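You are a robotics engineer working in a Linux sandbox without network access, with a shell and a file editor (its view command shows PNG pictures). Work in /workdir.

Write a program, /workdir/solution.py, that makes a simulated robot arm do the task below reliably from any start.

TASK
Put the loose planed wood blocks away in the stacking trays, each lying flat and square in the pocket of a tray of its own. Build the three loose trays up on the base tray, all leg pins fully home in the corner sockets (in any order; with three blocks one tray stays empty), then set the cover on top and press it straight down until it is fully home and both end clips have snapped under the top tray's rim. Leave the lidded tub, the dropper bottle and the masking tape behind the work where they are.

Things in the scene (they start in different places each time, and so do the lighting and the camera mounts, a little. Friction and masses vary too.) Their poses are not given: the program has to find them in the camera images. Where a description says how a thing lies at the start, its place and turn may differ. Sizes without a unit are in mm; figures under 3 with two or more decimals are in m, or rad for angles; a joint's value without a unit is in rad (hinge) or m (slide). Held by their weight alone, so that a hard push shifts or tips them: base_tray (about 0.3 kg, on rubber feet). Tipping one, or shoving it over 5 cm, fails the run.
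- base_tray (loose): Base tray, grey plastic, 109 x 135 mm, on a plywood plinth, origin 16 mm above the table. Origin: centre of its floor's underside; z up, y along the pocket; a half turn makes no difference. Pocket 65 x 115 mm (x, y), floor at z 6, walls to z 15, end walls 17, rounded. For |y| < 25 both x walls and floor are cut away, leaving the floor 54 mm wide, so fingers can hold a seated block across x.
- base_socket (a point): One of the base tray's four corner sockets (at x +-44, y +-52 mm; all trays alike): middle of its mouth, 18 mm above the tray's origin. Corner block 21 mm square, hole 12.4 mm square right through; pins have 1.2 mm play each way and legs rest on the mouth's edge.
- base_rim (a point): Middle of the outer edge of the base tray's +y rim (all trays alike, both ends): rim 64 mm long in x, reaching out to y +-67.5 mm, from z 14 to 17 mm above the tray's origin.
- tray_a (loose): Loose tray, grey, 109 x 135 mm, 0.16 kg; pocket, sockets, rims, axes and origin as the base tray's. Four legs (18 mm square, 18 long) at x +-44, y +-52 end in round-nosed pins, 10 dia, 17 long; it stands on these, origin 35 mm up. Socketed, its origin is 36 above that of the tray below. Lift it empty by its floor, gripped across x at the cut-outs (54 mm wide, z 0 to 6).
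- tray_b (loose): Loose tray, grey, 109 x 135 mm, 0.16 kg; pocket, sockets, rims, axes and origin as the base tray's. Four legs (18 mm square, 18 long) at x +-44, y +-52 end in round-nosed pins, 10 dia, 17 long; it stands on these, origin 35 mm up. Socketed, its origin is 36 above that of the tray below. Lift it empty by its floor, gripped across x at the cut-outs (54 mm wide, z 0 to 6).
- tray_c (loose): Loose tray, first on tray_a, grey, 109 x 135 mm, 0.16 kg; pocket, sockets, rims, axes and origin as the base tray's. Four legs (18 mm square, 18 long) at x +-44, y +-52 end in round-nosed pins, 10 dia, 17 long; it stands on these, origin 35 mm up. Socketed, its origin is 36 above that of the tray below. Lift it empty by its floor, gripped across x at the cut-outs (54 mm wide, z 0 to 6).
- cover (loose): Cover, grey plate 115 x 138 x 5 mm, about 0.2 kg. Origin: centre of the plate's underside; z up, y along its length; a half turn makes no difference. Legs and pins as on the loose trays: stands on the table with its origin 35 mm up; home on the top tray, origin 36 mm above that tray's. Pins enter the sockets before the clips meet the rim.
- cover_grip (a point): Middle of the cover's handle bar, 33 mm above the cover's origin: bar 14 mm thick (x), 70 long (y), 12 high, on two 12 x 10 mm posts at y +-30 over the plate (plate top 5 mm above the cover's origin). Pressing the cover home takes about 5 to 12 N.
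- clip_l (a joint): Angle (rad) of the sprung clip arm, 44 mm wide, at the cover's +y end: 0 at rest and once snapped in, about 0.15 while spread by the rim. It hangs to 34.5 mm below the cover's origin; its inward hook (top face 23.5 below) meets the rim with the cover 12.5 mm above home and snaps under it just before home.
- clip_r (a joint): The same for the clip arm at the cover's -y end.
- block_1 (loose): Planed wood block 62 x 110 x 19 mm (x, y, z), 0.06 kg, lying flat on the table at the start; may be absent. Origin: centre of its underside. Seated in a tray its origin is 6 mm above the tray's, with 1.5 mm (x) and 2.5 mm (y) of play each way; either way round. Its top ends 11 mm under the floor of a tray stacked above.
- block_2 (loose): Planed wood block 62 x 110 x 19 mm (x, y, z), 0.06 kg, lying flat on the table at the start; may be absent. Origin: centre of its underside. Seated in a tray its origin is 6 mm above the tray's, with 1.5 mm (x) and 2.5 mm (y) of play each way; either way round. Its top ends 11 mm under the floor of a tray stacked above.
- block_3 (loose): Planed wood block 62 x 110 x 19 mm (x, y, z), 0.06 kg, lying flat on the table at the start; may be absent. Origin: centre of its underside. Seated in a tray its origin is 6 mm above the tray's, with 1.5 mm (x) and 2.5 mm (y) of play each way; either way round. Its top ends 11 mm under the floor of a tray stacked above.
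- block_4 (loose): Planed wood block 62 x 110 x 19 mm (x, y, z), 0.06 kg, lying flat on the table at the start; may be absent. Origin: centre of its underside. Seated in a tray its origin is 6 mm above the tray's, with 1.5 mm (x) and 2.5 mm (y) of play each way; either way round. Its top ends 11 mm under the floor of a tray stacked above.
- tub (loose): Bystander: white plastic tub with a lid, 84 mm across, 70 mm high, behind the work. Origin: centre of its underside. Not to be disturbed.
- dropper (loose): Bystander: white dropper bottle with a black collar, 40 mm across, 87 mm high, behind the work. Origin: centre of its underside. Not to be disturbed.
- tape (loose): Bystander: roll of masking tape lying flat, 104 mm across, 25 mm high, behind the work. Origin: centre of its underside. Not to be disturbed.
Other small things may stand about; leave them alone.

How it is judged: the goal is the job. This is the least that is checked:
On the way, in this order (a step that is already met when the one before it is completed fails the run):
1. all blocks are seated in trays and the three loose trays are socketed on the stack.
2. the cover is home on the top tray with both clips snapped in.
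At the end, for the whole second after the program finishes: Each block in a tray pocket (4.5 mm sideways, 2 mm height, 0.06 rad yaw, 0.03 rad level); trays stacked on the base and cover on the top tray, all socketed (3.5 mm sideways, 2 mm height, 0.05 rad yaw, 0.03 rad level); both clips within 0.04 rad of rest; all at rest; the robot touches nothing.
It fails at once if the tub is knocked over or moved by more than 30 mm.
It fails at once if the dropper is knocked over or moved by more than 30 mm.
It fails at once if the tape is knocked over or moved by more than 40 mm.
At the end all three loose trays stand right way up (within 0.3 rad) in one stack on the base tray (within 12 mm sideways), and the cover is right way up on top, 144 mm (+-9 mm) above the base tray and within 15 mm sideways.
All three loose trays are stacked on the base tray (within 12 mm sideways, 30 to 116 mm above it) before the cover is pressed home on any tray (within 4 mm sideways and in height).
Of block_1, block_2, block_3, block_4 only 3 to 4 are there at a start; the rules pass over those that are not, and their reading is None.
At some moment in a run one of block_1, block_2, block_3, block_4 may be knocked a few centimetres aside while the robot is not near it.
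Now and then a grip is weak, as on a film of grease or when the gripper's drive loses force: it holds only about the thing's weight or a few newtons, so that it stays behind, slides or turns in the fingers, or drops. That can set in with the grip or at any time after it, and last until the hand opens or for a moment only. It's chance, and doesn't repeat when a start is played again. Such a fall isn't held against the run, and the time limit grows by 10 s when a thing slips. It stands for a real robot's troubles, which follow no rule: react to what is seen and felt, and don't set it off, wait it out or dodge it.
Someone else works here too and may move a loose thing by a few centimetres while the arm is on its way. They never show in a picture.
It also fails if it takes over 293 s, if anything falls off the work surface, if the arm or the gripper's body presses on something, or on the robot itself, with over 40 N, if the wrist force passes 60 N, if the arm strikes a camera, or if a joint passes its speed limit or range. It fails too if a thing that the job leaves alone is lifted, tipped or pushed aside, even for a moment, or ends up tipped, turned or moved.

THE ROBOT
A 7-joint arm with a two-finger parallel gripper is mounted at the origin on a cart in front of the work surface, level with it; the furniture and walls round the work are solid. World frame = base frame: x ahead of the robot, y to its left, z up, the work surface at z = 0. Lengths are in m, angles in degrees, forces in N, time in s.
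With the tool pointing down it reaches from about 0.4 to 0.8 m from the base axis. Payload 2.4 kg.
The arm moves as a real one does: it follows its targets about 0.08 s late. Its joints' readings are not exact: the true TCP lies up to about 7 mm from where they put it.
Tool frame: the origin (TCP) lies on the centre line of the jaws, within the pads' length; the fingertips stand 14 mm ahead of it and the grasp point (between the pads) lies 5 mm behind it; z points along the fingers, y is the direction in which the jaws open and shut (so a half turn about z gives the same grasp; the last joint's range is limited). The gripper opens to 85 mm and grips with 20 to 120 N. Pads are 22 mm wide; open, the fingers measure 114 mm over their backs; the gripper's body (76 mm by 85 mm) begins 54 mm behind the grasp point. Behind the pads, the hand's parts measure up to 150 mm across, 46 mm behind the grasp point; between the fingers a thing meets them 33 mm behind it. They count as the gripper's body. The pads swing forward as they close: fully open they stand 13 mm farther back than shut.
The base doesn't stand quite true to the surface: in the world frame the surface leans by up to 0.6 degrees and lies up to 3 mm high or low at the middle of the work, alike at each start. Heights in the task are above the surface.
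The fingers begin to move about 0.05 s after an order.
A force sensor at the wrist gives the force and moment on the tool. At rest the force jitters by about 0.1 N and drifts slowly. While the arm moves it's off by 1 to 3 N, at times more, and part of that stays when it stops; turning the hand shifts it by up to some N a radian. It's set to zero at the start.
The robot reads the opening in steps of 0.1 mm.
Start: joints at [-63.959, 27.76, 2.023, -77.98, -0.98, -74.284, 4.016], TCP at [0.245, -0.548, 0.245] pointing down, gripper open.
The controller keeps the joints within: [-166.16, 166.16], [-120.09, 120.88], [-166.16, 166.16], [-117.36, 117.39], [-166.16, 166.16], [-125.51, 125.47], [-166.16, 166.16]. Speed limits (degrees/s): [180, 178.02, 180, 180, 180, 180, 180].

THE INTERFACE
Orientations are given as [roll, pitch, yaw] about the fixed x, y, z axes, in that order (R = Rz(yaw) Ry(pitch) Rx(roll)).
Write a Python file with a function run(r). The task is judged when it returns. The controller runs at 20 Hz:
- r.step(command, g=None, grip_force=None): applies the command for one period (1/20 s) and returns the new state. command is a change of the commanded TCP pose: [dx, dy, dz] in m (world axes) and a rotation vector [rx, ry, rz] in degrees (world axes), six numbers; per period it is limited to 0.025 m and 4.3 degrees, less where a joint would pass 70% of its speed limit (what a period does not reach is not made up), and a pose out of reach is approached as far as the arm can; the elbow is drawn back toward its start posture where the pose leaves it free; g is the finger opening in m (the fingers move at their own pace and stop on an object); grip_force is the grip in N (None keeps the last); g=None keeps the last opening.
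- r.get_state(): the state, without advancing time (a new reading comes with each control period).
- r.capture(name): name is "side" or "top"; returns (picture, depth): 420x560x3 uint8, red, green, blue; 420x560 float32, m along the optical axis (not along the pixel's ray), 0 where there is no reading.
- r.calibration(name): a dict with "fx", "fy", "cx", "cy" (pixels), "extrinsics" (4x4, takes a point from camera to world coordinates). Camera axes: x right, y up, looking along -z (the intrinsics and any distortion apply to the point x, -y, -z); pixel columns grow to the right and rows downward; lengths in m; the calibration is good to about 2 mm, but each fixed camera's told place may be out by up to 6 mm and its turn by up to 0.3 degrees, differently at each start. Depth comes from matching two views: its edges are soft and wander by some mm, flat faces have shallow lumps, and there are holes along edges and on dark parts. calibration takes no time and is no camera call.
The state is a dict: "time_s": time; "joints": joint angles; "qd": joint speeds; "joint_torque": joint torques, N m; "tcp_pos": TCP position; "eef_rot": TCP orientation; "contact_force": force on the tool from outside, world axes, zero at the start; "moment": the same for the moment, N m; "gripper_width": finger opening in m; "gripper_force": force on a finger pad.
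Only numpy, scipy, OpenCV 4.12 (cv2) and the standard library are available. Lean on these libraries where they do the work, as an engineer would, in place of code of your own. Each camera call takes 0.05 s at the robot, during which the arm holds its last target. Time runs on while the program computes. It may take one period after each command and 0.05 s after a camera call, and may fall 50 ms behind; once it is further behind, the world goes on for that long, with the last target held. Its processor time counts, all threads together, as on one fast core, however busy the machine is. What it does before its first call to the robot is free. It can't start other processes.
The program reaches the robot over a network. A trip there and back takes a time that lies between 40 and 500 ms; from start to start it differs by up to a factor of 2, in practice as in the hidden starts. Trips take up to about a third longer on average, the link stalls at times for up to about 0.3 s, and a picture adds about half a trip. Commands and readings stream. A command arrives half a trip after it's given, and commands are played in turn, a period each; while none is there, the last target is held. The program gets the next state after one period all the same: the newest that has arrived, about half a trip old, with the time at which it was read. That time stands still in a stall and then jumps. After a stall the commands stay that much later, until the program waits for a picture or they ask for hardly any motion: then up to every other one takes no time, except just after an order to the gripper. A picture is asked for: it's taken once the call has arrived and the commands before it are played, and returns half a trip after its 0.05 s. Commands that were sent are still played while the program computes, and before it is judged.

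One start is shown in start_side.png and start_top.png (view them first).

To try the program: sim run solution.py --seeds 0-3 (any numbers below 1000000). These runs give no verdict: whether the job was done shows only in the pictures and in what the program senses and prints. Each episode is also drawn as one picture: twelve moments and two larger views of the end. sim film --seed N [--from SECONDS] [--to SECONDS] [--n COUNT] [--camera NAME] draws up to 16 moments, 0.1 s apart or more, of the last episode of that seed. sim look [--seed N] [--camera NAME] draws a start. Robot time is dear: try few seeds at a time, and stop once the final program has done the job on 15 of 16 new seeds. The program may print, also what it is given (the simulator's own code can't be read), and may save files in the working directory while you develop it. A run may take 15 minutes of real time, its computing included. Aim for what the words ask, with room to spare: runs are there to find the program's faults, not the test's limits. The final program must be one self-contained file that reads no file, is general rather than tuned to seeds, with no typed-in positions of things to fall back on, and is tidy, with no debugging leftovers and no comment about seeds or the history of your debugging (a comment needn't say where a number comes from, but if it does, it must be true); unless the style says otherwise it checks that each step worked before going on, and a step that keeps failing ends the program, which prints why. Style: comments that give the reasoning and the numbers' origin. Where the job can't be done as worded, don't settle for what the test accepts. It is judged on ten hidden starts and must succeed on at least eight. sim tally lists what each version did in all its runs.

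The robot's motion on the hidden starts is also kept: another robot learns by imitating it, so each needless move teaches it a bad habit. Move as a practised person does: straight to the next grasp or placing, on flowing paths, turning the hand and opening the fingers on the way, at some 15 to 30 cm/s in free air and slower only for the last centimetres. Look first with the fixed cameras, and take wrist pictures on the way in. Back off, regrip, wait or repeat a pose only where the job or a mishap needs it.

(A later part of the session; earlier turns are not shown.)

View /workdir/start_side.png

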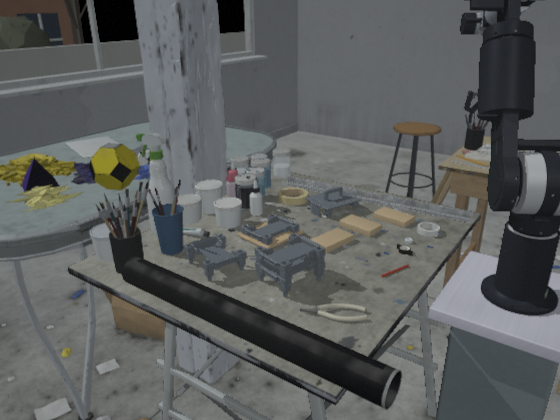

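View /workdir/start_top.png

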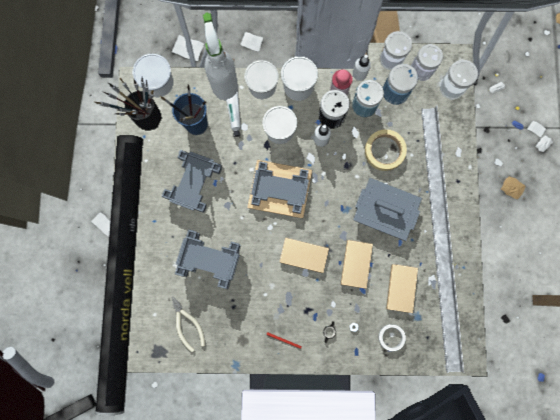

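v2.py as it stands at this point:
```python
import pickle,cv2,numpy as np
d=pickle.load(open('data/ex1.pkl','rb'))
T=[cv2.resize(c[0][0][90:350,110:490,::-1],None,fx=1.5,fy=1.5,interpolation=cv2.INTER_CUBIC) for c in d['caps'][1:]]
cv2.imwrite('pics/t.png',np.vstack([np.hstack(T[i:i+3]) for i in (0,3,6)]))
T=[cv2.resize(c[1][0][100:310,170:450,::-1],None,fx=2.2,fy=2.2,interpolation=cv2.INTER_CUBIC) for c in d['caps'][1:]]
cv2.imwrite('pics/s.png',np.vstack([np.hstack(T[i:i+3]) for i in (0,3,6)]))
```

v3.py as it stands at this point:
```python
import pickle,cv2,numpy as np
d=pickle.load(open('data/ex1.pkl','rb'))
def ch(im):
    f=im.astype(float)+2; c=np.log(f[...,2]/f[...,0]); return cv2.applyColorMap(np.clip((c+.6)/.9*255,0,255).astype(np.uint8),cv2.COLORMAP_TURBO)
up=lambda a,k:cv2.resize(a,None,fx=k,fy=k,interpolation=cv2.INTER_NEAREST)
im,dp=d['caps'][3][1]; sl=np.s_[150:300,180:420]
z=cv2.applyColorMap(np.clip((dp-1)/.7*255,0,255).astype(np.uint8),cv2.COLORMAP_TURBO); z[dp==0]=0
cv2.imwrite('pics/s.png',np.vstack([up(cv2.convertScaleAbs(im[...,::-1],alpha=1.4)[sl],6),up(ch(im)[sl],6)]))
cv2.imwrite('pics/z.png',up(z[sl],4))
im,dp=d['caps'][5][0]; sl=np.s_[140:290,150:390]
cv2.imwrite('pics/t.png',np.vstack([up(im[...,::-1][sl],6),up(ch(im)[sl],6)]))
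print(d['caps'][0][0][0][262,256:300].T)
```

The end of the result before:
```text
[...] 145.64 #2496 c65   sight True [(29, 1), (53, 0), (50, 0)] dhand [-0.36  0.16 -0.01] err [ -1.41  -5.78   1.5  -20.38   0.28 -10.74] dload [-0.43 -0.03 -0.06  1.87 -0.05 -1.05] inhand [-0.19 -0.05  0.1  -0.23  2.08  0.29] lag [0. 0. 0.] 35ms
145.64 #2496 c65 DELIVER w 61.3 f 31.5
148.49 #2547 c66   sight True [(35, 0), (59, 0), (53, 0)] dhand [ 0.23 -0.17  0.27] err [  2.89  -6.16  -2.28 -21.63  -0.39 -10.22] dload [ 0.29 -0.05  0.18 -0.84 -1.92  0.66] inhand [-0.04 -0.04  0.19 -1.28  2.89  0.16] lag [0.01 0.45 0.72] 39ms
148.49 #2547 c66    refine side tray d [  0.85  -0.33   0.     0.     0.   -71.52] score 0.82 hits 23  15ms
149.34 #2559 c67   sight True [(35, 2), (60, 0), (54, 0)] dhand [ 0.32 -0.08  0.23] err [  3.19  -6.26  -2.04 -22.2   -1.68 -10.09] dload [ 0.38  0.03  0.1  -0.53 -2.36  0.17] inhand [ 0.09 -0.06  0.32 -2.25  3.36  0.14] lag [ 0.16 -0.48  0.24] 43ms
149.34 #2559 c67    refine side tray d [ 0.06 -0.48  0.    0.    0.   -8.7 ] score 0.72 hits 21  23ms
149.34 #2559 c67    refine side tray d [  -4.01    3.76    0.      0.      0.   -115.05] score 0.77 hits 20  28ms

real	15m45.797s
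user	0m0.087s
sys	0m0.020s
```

```bash
cd /workdir; ls -la logs; cat > salv.py <<'E'
import pickle,glob,numpy as np
f=glob.glob('logs/*.pkl')[0]
u=pickle._Unpickler(open(f,'rb'))
try: u.load()
except Exception as e: print(repr(e))
lists=[v for v in u.memo.values() if isinstance(v,list) and len(v)>1000]
steps=lists[0]
caps=[v for v in u.memo.values() if isinstance(v,tuple) and len(v)==4 and isinstance(v[0],str) and v[0] in('top','side')]
print(len(steps),len(caps))
d=pickle.load(open('data/ex1.pkl','rb'))
pickle.dump(dict(steps=steps,caps=caps,top=d['top'],side=d['side']),open('data/run0.pkl','wb'))
F=np.array([s['contact_force'] for _,_,s in steps]); T=np.array([s['time_s'] for _,_,s in steps]); n=np.linalg.norm(F,axis=1)
np.set_printoptions(precision=2,suppress=True,linewidth=200)
print([(T[i].round(1).item(),n[i].round().item()) for i in range(1,len(n)-1) if n[i]>10 and n[i]>=max(n[i-5:i+5])])
for c,g,s in steps[126:175]: print('%.2f'%s['time_s'],c[:3]*1e3,g,s['tcp_pos']*1e3,s['contact_force'],'%.1f %.1f'%(s['gripper_width']*1e3,s['gripper_force']))
E
python3 salv.py
```

View /workdir/pics/film_9_0.png

```text
total 65568
drwxr-xr-x 2 agent agent     4096 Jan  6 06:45 .
drwxr-xr-x 6 agent agent     4096 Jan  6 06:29 ..
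-rw-r--r-- 1 agent agent 67108864 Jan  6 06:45 39300_7225.pkl
-rw-r--r-- 1 agent agent    24080 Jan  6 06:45 39300_7225.txt
EOFError()
2559 39
[(5.6, 14.0), (10.2, 17.0), (18.9, 18.0), (28.9, 17.0), (37.9, 15.0), (42.1, 30.0), (48.0, 11.0), (49.7, 12.0), (51.5, 11.0), (54.8, 15.0), (56.6, 17.0), (63.8, 28.0), (70.7, 19.0), (76.2, 17.0), (86.0, 13.0), (104.6, 31.0), (121.6, 34.0), (128.1, 11.0), (138.9, 45.0), (145.4, 12.0)]
8.08 [ 0.03  0.17 -0.22] None [629.47  63.38  57.99] [-1.44 -2.19 -0.34] 61.2 32.7
8.11 [ 0.07  0.41 -0.43] None [629.47  63.4   57.95] [-1.46 -2.34 -0.35] 61.2 32.7
8.19 [ 0.08  0.49 -0.65] None [629.42  63.43  57.73] [-1.54 -2.29 -0.24] 61.2 32.7
8.24 [ 0.07  0.41 -0.65] None [629.37  63.62  57.54] [-1.6  -2.6  -0.19] 61.2 32.7
8.30 [ 0.03  0.17 -0.65] None [629.39  64.23  57.2 ] [-1.51 -2.45 -0.33] 61.2 32.7
8.35 [ 0.    0.   -0.65] None [629.53  64.53  56.74] [-1.82 -2.74 -0.04] 61.2 32.7
8.39 [ 0.    0.   -0.59] None [629.66  64.66  56.25] [-1.65 -2.59 -0.19] 61.2 32.7
8.44 [ 0.    0.   -0.65] None [629.71  64.9   55.63] [-1.84 -2.59 -0.33] 61.2 32.7
8.47 [ 0.    0.   -0.65] None [629.72  65.17  55.17] [-1.72 -2.53 -0.19] 61.2 32.7
8.52 [ 0.    0.   -0.65] None [629.72  65.42  54.56] [-1.69 -2.21 -0.44] 61.2 32.7
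8.59 [ 0.    0.   -0.64] None [629.65  65.46  53.51] [-1.59 -2.41 -0.63] 61.2 32.7
8.64 [ 0.    0.   -0.65] None [629.61  65.37  52.92] [-1.7  -2.8  -0.51] 61.2 32.7
8.68 [ 0.    0.   -0.65] None [629.61  65.36  52.54] [-1.61 -2.61 -0.54] 61.2 32.7
8.74 [ 0.    0.   -0.65] None [629.64  65.35  51.74] [-1.46 -2.48 -0.3 ] 61.2 32.7
8.79 [ 0.    0.   -0.65] None [629.66  65.34  51.12] [-1.37 -2.45 -0.42] 61.2 32.7
8.85 [ 0.    0.   -0.65] None [629.67  65.33  50.38] [-1.72 -2.33 -0.55] 61.2 32.7
8.90 [ 0.    0.   -0.65] None [629.67  65.32  49.73] [-1.64 -2.56 -0.5 ] 61.2 32.7
8.92 [ 0.    0.   -0.65] None [629.67  65.32  49.51] [-1.7  -2.46 -0.27] 61.2 32.7
8.99 [ 0.    0.   -0.51] None [629.67  65.32  48.53] [-1.69 -2.66 -0.12] 61.2 32.7
9.05 [ 0.    0.   -0.65] None [629.67  65.32  47.77] [-1.82 -2.72 -0.38] 61.2 32.7
9.08 [ 0.    0.   -0.65] None [629.68  65.32  47.34] [-1.92 -2.65 -0.23] 61.2 32.7
9.14 [ 0.    0.   -0.65] None [629.68  65.32  46.58] [-1.52 -2.42 -0.25] 61.2 32.7
9.19 [ 0.    0.   -0.65] None [629.66  65.32  45.96] [-1.59 -2.69 -0.31] 61.2 32.7
9.25 [ 0.    0.   -0.65] None [629.67  65.32  45.29] [-1.63 -2.47 -0.23] 61.2 32.7
9.28 [ 0.    0.   -0.65] None [629.69  65.32  44.89] [-1.54 -2.49 -0.24] 61.2 32.7
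9.35 [ 0.    0.   -0.65] None [629.7   65.32  44.04] [-1.38 -2.45 -0.41] 61.2 32.7
9.39 [ 0.    0.   -0.65] None [629.69  65.32  43.49] [-1.76 -2.4  -0.32] 61.2 32.7
9.45 [ 0.    0.   -0.65] None [629.68  65.32  42.72] [-1.6  -2.43 -0.3 ] 61.2 32.7
9.45 [ 0.    0.   -0.35] None [629.68  65.32  42.72] [-1.6  -2.43 -0.3 ] 61.2 32.7
9.54 [ 0.    0.   -0.35] None [629.68  65.32  41.52] [-1.47 -2.46 -0.61] 61.2 32.7
9.57 [ 0.    0.   -0.35] None [629.68  65.32  41.08] [-1.49 -2.49 -0.46] 61.2 32.7
9.63 [ 0.    0.   -0.35] None [629.64  65.26  40.43] [-1.41 -2.57 -0.38] 61.2 32.7
9.69 [ 0.    0.   -0.35] None [629.64  65.32  39.93] [-1.48 -2.51 -0.38] 61.2 32.7
9.75 [ 0.    0.   -0.35] None [629.65  65.39  39.48] [-1.66 -2.66 -0.41] 61.2 32.7
9.80 [ 0.    0.   -0.35] None [629.67  65.36  39.14] [-1.59 -2.46 -0.36] 61.2 32.7
9.84 [ 0.    0.   -0.35] None [629.68  65.32  38.91] [-1.9  -2.6   1.38] 61.2 32.8
9.88 [ 0.    0.   -0.35] None [629.71  65.29  38.76] [-2.35 -2.67  3.01] 61.2 33.0
9.93 [-0.   -0.   -0.35] None [629.8   65.29  38.72] [-2.59 -2.48  5.65] 61.2 33.3
9.99 [0.   0.   2.17] None [629.98  65.29  38.69] [-3.78 -2.41  8.73] 61.2 33.7
10.04 [0. 0. 0.] 0.078 [629.98  65.3   38.66] [-4.53 -2.43 11.24] 61.2 33.9
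10.10 [0. 0. 0.] None [629.98  65.3   38.63] [-5.24 -2.41 13.83] 61.2 34.2
10.15 [0. 0. 0.] None [629.99  65.3   38.6 ] [-5.94 -2.26 16.07] 61.2 34.5
10.20 [0. 0. 0.] None [630.02  65.31  38.64] [-5.71 -2.6  12.33] 61.2 34.1
10.54 [0.  0.  0.2] None [629.81  65.26  38.35] [-1.53 -2.47  0.11] 78.0 0.0
10.59 [0.   0.   0.54] None [629.81  65.27  38.35] [-1.53 -2.47  0.2 ] 78.0 0.0
10.67 [0.   0.   1.27] None [629.81  65.27  38.35] [-1.52 -2.52  0.22] 78.0 0.0
10.71 [0.   0.   2.36] None [629.78  65.38  38.34] [-1.68 -2.6   0.13] 78.0 0.0
10.76 [0.   0.   3.72] None [629.84  65.51  38.46] [-1.72 -2.59  0.19] 78.0 0.0
10.80 [0.   0.   5.22] None [629.78  65.49  38.67] [-1.71 -2.6   0.11] 78.0 0.0
```

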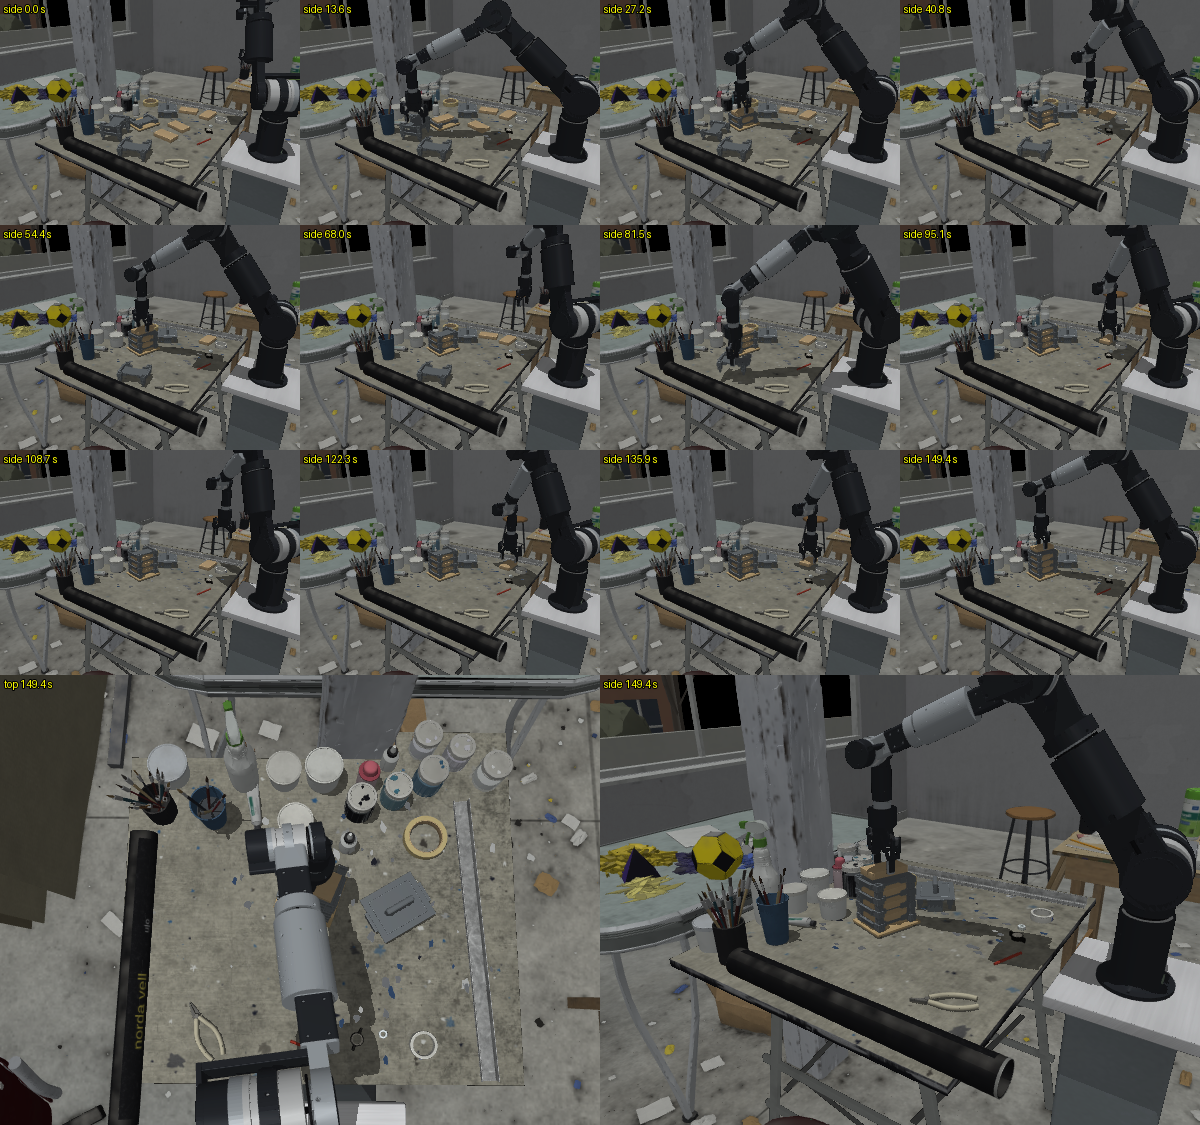

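```bash
cd /workdir; cp dev.py dev_run0.py; cat > rp.py <<'E'
import sys,pickle
exec(open(sys.argv[1]).read())
D=pickle.load(open(sys.argv[2],'rb'))
class Replay:
    def __init__(s): s.i=s.c=0; s.s=D.get('s0') or pickle.load(open('data/c1_889.pkl','rb'))['s']
    def get_state(s): return s.s
    def calibration(s,n): return D[n]
    def step(s,*a): s.s=D['steps'][s.i][2]; s.i+=1; return s.s
    def capture(s,n):
        c=D['caps'][s.c]; s.c+=1; assert c[0]==n; s.s=c[2]; s.i=c[3]; return c[1]
want=[int(a) for a in sys.argv[3].split(',')]; tiles={}
_f2=fit
def fit(os_,*a,**k):
    out=_f2(os_,*a,**k); c=len(REC['caps'])-1
    if c in want:
        for o in os_:
            if o.colour=='dark' or not len(o.normals): continue
            K=7; v=o.view
            if c not in tiles: tiles[c]=[cv2.resize(cv2.convertScaleAbs(v.rgb[...,::-1],alpha=1.5 if REC['caps'][-1][0]=='side' else 1),None,fx=K,fy=K,interpolation=cv2.INTER_CUBIC),o.last[0].mean(0)*K]
            uv,off,f=o.last; dep=v.project(apply(o.where(out[0][o.used]),o.points))[1]; hid=o.hidden(uv,dep)
            for p,e,g,h in zip(uv,off,f,hid): cv2.circle(tiles[c][0],tuple(((p+.5)*K-.5).round().astype(int)),2,(0,255,0) if g and abs(e)<.6 else (0,0,255) if g else (255,0,255) if h else (255,0,0),-1)
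    return out
try: _run(Rec(Replay()))
except Exception as e: print(repr(e))
ims=[im[int(u[1])-260:int(u[1])+300,int(u[0])-310:int(u[0])+310] for im,u in tiles.values()]
while len(ims)%3: ims.append(ims[0]*0)
cv2.imwrite('pics/z.png',np.vstack([np.hstack(ims[i:i+3]) for i in range(0,len(ims),3)]))
E
python3 rp.py dev_run0.py data/run0.pkl 5,6,8,10,15,18,20,25,36; python3 - <<'E'
import pickle,numpy as np
np.set_printoptions(precision=2,suppress=True,linewidth=200)
steps=pickle.load(open('data/run0.pkl','rb'))['steps']
for a,b in((680,696),(2380,2398)):
  for c,g,s in steps[a:b]: print('%.2f'%s['time_s'],c[:3]*1e3,g,s['tcp_pos']*1e3,s['contact_force'],'%.1f %.1f'%(s['gripper_width']*1e3,s['gripper_force']))
  print()
E
```

View /workdir/pics/z.png

```text
45.0 s: a tray has moved by 5 mm
48.0 s: the block caught 12 mm above home
49.7 s: the block caught 11 mm above home
51.5 s: the block caught 10 mm above home
53.2 s: the block caught 12 mm above home
54.9 s: the block caught 12 mm above home
56.6 s: the block caught 12 mm above home
57.1 s: the block will not go in
67.2 s: a tray has moved by 8 mm
IndexError('list index out of range')
41.45 [ 0.   0.  -2.2] None [ 494.91 -225.32   29.97] [-1.31 -1.16 -0.24] 85.0 0.0
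41.48 [ 0.    0.   -1.51] None [ 494.69 -225.14   27.69] [-1.6  -0.29 -0.19] 85.0 0.0
41.58 [ 0.    0.   -0.83] None [ 494.42 -225.02   21.68] [-1.73 -1.01  0.32] 85.0 0.0
41.61 [ 0.    0.   -0.35] None [ 494.38 -225.03   19.67] [-1.39 -1.12  0.13] 85.0 0.0
41.67 [ 0.    0.   -0.12] None [ 494.28 -225.05   16.11] [-1.88 -1.05 -0.12] 85.0 0.0
41.72 [0. 0. 0.] None [ 494.19 -225.03   14.38] [-1.64 -0.87 -0.14] 85.0 0.0
41.77 [0. 0. 0.] 0.05 [ 494.11 -225.01   12.81] [-1.93 -0.85 -0.08] 85.0 0.0
42.12 [0. 0. 0.] None [ 494.23 -225.04   11.88] [-5.22  0.95 29.18] 61.4 27.9
42.43 [0.  0.  0.2] None [ 494.37 -225.     12.14] [-1.69 -0.87 -0.59] 61.3 33.6
42.48 [0.   0.   0.55] None [ 494.39 -225.02   12.19] [-1.63 -0.98 -0.64] 61.3 33.6
42.55 [0.   0.   1.28] None [ 494.41 -225.03   12.24] [-1.8  -0.85 -0.5 ] 61.3 33.6
42.58 [0.   0.   2.36] None [ 494.41 -225.06   12.27] [-1.87 -0.78 -0.59] 61.3 33.6
42.62 [0.   0.   3.71] None [ 494.49 -225.2    12.43] [-1.77 -1.   -0.6 ] 61.3 33.6
42.68 [0.  0.  5.2] None [ 494.64 -225.23   12.83] [-1.56 -0.83 -0.73] 61.3 33.6
42.73 [0.   0.   6.64] None [ 494.73 -225.18   13.53] [-1.68 -0.87 -0.63] 61.3 33.6
42.78 [0.   0.   7.84] None [ 494.56 -225.08   14.72] [-1.49 -0.82 -1.01] 61.3 33.6

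138.38 [ 0.    0.   -0.35] None [ 367.58 -227.25   13.41] [-1.17 -2.17 -0.31] 61.2 32.7
138.41 [ 0.    0.   -0.35] None [ 367.55 -227.29   13.23] [-1.25 -2.15 -0.36] 61.2 32.7
138.48 [ 0.    0.   -0.35] None [ 367.5  -227.38   12.71] [-0.95 -2.36 -0.19] 61.2 32.7
138.48 [ 0.    0.   -0.35] None [ 367.5  -227.38   12.71] [-0.95 -2.36 -0.19] 61.2 32.7
138.48 [ 0.    0.   -0.35] None [ 367.5  -227.38   12.71] [-0.95 -2.36 -0.19] 61.2 32.7
138.64 [ 0.    0.   -0.35] None [ 367.5  -227.4    12.56] [-3.29  0.01 22.79] 61.3 35.2
138.68 [0.   0.   2.92] None [ 367.5  -227.4    12.54] [-3.71  0.51 27.14] 61.3 35.7
138.74 [0. 0. 0.] 0.078 [ 367.5  -227.4    12.54] [-4.36  0.75 28.74] 61.3 35.9
138.80 [0. 0. 0.] None [ 367.51 -227.39   12.5 ] [-5.09  1.33 36.52] 61.3 36.7
138.85 [0. 0. 0.] None [ 367.51 -227.39   12.48] [-5.88  2.07 42.42] 61.3 37.4
138.88 [0. 0. 0.] None [ 367.51 -227.4    12.47] [-5.71  2.79 44.66] 61.3 37.6
138.94 [0.  0.  0.2] None [ 367.5  -227.41   12.48] [-5.29  4.49 41.95] 61.3 37.4
139.00 [0.   0.   0.55] None [ 367.52 -227.53   12.59] [-1.92 -2.42  0.36] 62.6 0.0
139.03 [0.   0.   1.28] None [ 367.62 -227.55   12.62] [-0.92 -2.51  0.79] 67.0 0.0
139.10 [0.   0.   2.35] None [ 367.6  -227.54   12.61] [-1.22 -2.42  0.35] 76.1 0.0
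139.15 [0.  0.  3.7] None [ 367.57 -227.54   12.56] [-1.41 -2.48  0.36] 77.9 0.0
139.19 [0.   0.   5.14] None [ 367.54 -227.54   12.52] [-1.36 -2.64  0.36] 78.0 0.0
139.25 [0.   0.   6.41] None [ 367.54 -227.53   12.52] [-1.21 -2.39  0.29] 78.0 0.0
```

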